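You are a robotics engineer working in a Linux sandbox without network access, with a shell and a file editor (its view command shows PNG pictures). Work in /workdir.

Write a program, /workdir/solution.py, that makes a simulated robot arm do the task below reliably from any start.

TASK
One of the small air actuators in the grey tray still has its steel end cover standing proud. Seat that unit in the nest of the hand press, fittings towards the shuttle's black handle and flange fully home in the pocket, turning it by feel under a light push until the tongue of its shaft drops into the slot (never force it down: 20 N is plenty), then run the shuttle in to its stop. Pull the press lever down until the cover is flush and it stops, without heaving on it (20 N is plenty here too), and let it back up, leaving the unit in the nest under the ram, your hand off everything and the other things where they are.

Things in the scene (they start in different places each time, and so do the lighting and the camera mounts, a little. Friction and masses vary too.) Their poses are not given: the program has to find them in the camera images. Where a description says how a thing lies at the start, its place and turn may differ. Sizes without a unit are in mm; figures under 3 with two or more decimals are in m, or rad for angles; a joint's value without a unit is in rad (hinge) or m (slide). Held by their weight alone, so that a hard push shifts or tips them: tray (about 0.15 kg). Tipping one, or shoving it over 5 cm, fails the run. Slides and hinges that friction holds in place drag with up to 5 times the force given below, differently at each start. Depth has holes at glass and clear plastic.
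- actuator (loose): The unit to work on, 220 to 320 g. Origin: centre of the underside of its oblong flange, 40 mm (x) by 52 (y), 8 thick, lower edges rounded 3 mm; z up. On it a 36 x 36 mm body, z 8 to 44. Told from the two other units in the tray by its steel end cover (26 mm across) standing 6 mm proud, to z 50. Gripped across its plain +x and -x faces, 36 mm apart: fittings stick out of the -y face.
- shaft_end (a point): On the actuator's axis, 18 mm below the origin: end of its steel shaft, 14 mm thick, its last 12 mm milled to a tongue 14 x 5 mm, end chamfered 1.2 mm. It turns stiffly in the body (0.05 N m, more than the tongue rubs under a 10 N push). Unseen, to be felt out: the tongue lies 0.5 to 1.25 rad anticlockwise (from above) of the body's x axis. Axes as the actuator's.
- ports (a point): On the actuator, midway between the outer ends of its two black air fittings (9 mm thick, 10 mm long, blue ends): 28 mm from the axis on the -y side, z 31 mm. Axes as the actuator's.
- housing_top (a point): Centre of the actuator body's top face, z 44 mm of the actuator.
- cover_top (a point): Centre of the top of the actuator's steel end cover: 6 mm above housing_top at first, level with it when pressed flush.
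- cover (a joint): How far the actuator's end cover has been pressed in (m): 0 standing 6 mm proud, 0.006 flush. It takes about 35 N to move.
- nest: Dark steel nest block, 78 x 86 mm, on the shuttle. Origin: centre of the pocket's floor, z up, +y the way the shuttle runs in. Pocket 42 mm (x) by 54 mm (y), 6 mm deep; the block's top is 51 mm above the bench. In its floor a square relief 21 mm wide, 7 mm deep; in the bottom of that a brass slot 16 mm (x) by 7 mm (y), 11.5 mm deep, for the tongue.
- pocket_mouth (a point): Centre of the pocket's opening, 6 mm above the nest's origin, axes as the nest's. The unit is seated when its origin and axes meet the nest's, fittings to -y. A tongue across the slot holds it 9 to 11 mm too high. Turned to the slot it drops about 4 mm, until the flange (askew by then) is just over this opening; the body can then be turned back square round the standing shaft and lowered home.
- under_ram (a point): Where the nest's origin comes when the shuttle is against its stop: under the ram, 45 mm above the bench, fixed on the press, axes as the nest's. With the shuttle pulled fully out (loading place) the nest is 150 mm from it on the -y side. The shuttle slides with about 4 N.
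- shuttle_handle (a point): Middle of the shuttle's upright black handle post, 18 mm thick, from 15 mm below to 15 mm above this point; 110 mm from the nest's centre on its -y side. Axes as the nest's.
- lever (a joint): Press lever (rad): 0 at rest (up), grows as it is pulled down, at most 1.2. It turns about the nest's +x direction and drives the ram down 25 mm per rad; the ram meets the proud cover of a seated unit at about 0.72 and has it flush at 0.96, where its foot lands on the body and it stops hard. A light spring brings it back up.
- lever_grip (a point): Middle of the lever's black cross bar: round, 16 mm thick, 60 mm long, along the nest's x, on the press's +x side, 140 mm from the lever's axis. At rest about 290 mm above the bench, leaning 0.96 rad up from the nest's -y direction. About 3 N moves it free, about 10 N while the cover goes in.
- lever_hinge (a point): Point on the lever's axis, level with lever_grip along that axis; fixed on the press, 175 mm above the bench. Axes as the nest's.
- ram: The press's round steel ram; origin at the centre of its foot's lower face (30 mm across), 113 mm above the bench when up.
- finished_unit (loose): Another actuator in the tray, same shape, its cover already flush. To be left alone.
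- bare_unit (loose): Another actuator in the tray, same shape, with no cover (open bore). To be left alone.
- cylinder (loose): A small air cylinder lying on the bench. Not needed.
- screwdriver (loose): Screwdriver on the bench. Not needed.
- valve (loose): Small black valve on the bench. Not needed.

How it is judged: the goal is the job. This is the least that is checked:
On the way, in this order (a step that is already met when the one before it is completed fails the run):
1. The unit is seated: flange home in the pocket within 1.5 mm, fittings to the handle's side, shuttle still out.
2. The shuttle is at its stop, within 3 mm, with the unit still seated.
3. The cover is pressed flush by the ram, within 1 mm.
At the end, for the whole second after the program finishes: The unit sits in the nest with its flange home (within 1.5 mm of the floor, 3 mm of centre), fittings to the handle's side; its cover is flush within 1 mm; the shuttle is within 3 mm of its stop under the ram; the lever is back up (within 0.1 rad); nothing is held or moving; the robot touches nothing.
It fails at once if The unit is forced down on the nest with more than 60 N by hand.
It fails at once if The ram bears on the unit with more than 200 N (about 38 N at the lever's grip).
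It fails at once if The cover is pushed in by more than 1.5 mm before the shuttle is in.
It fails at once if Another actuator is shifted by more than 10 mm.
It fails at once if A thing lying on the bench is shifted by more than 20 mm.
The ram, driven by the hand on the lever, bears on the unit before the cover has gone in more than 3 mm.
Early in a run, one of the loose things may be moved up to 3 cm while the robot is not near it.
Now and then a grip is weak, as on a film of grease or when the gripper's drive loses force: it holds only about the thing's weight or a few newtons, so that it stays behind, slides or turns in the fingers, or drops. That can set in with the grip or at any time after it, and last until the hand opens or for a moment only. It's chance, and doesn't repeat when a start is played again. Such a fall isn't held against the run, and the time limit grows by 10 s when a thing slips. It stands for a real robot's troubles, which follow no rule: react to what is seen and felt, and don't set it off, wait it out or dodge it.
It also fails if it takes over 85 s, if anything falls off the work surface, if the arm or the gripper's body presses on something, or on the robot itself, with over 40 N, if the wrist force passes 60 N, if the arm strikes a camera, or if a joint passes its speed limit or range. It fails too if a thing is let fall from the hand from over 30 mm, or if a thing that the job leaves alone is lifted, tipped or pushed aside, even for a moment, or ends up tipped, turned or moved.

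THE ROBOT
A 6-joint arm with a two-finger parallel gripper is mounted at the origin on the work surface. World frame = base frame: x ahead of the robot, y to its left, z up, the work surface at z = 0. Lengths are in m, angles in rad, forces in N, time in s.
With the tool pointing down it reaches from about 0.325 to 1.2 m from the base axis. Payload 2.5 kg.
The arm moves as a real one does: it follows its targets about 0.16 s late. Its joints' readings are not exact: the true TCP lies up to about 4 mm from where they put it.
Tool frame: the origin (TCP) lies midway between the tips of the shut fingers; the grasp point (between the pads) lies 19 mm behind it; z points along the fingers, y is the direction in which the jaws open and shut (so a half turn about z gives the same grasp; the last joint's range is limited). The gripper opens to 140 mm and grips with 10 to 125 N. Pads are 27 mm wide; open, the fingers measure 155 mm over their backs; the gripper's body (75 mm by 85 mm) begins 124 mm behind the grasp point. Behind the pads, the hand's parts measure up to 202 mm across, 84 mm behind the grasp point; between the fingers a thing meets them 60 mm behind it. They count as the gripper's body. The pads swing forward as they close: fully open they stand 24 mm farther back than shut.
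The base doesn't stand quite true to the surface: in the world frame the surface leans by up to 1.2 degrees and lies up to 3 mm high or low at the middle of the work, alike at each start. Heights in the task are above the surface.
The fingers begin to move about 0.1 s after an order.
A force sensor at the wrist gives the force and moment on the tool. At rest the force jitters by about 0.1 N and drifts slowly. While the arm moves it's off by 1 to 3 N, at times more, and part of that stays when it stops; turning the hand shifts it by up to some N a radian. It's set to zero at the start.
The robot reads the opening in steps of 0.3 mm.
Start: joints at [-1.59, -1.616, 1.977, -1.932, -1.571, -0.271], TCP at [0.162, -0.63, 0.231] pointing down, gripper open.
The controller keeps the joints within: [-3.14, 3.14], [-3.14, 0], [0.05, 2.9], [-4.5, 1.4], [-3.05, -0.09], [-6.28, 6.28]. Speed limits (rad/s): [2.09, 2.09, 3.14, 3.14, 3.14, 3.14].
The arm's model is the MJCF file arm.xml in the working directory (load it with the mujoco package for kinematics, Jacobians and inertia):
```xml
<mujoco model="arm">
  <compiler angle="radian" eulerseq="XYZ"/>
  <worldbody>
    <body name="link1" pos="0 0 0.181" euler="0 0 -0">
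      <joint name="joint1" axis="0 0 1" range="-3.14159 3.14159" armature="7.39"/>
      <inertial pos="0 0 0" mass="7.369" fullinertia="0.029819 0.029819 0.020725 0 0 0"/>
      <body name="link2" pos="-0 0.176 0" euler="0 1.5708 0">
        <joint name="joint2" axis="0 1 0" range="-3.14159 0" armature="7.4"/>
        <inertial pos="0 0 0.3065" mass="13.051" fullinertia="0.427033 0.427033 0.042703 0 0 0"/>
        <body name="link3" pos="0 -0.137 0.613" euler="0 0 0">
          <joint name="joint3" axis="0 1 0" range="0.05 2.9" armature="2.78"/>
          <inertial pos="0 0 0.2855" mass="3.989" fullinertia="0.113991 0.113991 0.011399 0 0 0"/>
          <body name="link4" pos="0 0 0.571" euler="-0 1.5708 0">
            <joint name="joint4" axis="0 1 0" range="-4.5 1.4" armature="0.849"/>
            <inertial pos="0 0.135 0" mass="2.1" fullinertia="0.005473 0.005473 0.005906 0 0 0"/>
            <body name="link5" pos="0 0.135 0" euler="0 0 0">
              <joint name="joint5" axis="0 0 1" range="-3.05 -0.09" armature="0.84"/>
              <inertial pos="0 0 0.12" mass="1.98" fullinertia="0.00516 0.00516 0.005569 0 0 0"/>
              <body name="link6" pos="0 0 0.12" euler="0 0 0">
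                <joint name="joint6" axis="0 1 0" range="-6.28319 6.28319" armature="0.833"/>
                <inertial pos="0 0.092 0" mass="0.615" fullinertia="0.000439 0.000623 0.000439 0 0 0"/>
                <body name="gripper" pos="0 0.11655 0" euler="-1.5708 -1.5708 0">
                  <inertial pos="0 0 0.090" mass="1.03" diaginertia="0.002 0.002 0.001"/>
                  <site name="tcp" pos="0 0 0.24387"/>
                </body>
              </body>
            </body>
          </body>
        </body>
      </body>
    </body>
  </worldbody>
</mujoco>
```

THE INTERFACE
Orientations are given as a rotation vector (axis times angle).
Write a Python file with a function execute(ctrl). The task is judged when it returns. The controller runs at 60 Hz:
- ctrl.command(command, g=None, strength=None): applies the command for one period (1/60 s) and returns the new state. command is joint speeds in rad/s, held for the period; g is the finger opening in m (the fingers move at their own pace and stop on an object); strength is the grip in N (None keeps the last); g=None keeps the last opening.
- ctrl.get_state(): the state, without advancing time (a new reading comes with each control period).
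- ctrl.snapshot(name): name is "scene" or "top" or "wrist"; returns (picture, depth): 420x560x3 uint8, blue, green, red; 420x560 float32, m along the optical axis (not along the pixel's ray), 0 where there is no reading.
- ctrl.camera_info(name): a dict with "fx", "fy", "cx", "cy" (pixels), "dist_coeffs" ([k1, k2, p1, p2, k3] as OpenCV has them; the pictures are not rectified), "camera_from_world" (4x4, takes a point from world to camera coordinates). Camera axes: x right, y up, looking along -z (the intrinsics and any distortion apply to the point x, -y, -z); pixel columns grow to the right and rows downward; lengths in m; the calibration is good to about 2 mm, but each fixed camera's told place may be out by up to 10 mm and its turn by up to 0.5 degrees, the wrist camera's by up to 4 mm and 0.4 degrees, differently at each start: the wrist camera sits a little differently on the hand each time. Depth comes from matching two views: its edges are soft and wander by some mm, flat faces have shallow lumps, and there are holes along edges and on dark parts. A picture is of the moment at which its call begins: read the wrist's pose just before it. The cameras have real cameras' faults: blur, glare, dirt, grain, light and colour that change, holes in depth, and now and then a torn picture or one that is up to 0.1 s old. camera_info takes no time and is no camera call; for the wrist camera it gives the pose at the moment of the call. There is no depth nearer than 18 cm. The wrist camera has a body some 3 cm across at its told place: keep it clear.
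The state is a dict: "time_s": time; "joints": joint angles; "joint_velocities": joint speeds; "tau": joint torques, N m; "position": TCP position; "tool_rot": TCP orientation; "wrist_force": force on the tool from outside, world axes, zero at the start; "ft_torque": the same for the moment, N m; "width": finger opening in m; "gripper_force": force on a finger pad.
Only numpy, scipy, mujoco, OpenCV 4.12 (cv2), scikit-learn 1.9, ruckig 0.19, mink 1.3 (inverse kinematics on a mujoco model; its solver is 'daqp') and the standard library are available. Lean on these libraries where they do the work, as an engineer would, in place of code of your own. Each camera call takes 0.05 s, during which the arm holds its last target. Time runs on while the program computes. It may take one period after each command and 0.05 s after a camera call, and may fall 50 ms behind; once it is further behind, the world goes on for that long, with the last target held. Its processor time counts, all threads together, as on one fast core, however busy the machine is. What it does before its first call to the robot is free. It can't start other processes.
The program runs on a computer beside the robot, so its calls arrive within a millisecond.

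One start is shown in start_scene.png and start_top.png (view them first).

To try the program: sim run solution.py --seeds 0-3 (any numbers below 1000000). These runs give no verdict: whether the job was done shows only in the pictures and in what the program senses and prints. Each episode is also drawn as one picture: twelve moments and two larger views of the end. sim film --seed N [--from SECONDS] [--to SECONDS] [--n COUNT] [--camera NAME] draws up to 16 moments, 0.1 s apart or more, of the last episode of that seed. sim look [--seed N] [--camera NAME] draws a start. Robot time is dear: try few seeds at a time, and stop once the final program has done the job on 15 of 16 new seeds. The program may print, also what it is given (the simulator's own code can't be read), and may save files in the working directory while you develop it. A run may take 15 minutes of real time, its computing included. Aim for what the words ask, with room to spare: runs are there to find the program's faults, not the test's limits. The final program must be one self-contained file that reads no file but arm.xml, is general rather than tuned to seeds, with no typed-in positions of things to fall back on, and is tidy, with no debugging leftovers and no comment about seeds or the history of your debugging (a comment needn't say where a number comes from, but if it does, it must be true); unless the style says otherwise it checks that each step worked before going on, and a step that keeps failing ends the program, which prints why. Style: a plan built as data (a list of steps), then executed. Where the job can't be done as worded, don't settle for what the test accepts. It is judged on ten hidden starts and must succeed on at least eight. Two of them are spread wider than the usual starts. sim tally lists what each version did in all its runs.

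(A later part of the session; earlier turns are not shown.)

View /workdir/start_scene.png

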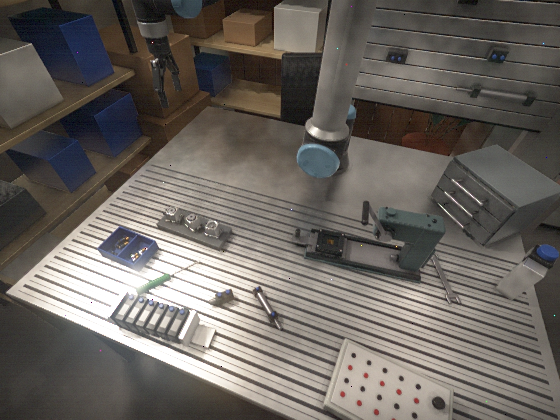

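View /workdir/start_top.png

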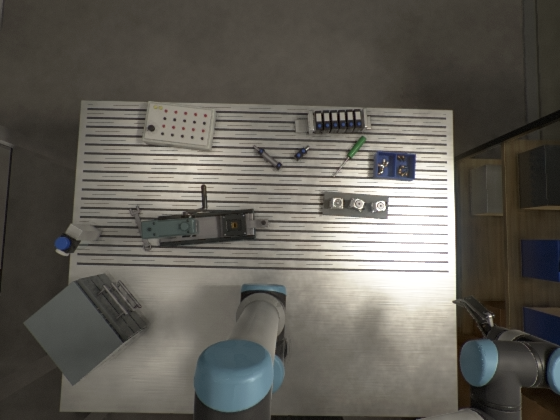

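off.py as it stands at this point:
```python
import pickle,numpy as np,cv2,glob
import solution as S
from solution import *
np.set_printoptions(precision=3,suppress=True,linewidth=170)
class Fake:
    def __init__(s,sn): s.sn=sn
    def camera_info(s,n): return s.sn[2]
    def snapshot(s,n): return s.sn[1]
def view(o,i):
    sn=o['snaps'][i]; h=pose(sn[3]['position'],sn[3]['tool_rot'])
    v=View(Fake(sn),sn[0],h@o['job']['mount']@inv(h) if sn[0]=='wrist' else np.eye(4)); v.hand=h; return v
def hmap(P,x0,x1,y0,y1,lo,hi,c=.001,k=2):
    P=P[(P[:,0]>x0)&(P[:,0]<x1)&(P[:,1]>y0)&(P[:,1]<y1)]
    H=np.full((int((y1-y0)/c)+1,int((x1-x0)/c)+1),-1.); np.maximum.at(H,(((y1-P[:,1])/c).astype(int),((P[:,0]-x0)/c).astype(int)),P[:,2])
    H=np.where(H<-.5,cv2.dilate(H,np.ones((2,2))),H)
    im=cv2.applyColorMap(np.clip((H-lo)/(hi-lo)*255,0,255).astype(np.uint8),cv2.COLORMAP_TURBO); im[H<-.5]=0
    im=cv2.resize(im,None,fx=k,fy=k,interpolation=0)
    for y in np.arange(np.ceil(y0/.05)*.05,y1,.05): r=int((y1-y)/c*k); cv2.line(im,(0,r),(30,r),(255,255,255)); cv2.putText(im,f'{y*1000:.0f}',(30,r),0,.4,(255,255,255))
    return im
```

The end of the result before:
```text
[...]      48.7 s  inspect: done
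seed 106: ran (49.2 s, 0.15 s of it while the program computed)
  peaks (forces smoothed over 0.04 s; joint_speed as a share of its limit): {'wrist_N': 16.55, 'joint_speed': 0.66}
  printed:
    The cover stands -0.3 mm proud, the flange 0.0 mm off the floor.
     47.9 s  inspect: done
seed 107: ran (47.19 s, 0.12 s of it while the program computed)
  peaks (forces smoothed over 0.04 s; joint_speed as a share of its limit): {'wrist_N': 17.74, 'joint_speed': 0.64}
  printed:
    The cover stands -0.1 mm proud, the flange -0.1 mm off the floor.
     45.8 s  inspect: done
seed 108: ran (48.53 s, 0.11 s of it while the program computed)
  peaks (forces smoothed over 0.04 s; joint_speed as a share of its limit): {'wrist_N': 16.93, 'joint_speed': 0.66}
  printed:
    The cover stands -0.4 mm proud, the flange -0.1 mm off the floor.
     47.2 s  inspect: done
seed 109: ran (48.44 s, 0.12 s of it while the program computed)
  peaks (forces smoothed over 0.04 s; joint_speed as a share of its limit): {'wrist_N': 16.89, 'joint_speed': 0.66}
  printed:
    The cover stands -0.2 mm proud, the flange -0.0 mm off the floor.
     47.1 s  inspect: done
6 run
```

```bash
cd /workdir; sim run solution.py --seeds 110-115 2>&1 | grep -v "drawn" | awk '/: done/ && !/inspect|search|fallen|set down|start over|pull shuttle/ {next} {print}'
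```

```text
seed 110: ran (50.14 s, 0.12 s of it while the program computed)
  peaks (forces smoothed over 0.04 s; joint_speed as a share of its limit): {'wrist_N': 17.63, 'joint_speed': 0.66}
  printed:
    The cover stands -0.2 mm proud, the flange 0.0 mm off the floor.
     48.8 s  inspect: done
seed 111: ran (48.23 s, 0.17 s of it while the program computed)
  peaks (forces smoothed over 0.04 s; joint_speed as a share of its limit): {'wrist_N': 17.28, 'joint_speed': 0.64}
  printed:
    The cover stands -0.5 mm proud, the flange 0.2 mm off the floor.
     46.9 s  inspect: done
seed 112: ran (47.13 s, 0.12 s of it while the program computed)
  peaks (forces smoothed over 0.04 s; joint_speed as a share of its limit): {'wrist_N': 17.7, 'joint_speed': 0.66}
  printed:
    The cover stands -0.1 mm proud, the flange 0.1 mm off the floor.
     45.8 s  inspect: done
seed 113: ran (48.89 s, 0.14 s of it while the program computed)
  peaks (forces smoothed over 0.04 s; joint_speed as a share of its limit): {'wrist_N': 16.92, 'joint_speed': 0.65}
  printed:
    The cover stands -0.3 mm proud, the flange 0.2 mm off the floor.
     47.5 s  inspect: done
seed 114: ran (47.9 s, 0.17 s of it while the program computed)
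  peaks (forces smoothed over 0.04 s; joint_speed as a share of its limit): {'wrist_N': 17.14, 'joint_speed': 0.65}
  printed:
    The cover stands -0.2 mm proud, the flange 0.1 mm off the floor.
     46.5 s  inspect: done
seed 115: ran (49.87 s, 0.18 s of it while the program computed)
  peaks (forces smoothed over 0.04 s; joint_speed as a share of its limit): {'wrist_N': 16.63, 'joint_speed': 0.67}
  printed:
    The cover stands -0.5 mm proud, the flange 0.1 mm off the floor.
     48.5 s  inspect: done
6 run
```

```bash
cd /workdir; cat > offrec.py <<'E'
from off import *
import mujoco
class C(Fake):
    def get_state(s): return s.sn[3]
for f in ('2060','2047','2321'):
    o=pickle.load(open(f'd/r{f}.pk','rb')); sn=o['snaps']
    k=[i for i,s in enumerate(sn) if s[0]=='scene']
    c=C(sn[0]); j=Job(c,mujoco.MjModel.from_xml_path('arm.xml')); j.survey()
    for n in ('mount','bench','nest','under_ram','home'): setattr(j,n,o['job'][n])
    j.scene_view=view(o,k[0]); j.scenery=[]
    for i in (2,3,4):
        v=view(o,i); j.arm.state=sn[i][3]; j.scenery.append(j.standing(v.firm,.006))
    j.travel=lambda *a:None; j.arm.settle=lambda:None
    c.sn=sn[k[1]]; j.arm.state=c.sn[3]; j.search()
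    j.arm.state=sn[k[1]+1][3]; j.look=lambda:view(o,k[1]+1); r=j.see_fallen()
    print(f,r,'unit',j.unit[:3,3],'grip width',j.pick[1],'to tray' if tilt_of(j.drop)<.1 else 'to free patch',j.drop[:3,3])
o=pickle.load(open('d/r2321.pk','rb')); i=len(o['snaps'])-3; U=o['job']['unit']
for d in ((0,0,0),(.004,0,.1),(-.003,.004,-.1),(0,-.005,0)):
    T=find_standing_unit(view(o,i),U@at(d[0],d[1],0,d[2])); print('regrip',(inv(U)@T)[:3,3]*1000,round(yaw_of(inv(U)@T),3))
E
python offrec.py; sim tally | tail -20; grep -c "DBG\|seed" solution.py
```

```text
2060 None unit [ 0.55  -0.11   0.021] grip width 0.036000000000000004 to tray [ 0.503 -0.236  0.022]
2047 None unit [ 0.544 -0.083  0.024] grip width 0.036000000000000004 to free patch [ 0.503 -0.067  0.025]
2321 None unit [0.535 0.017 0.017] grip width 0.046 to tray [ 0.543 -0.226  0.022]
regrip [ 0.315 -0.448 -0.092] 0.001
regrip [ 0.315 -0.449 -0.092] 0.001
regrip [ 0.316 -0.449 -0.094] 0.001
regrip [ 0.312 -0.477 -0.099] 0.001
version 1, probe.py: 2 runs, on seeds 1-2; peak wrist force 0 N, highest fall 0 mm, largest shift of a thing to be left alone 0 mm
version 2, probe.py: 4 runs, on seeds 1-4; peak wrist force 1 N, highest fall 0 mm, largest shift of a thing to be left alone 0 mm
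version 3, dev.py: 6 runs, on seeds 1-5; peak wrist force 60 N, highest fall 50 mm, largest shift of a thing to be left alone 1 mm
version 4, dev.py: 8 runs, on seeds 6-10; peak wrist force 103 N, highest fall 89 mm, largest shift of a thing to be left alone 5 mm
version 5, dev.py: 4 runs, on seeds 11-14; peak wrist force 41 N, highest fall 12 mm, largest shift of a thing to be left alone 0 mm
version 6, dev.py: 3 runs, on seeds 4,15-16; peak wrist force 17 N, highest fall 0 mm, largest shift of a thing to be left alone 0 mm
version 7, solution.py as it stands: 16 runs, on seeds 100-115; peak wrist force 18 N, highest fall 0 mm, largest shift of a thing to be left alone 0 mm
0
```

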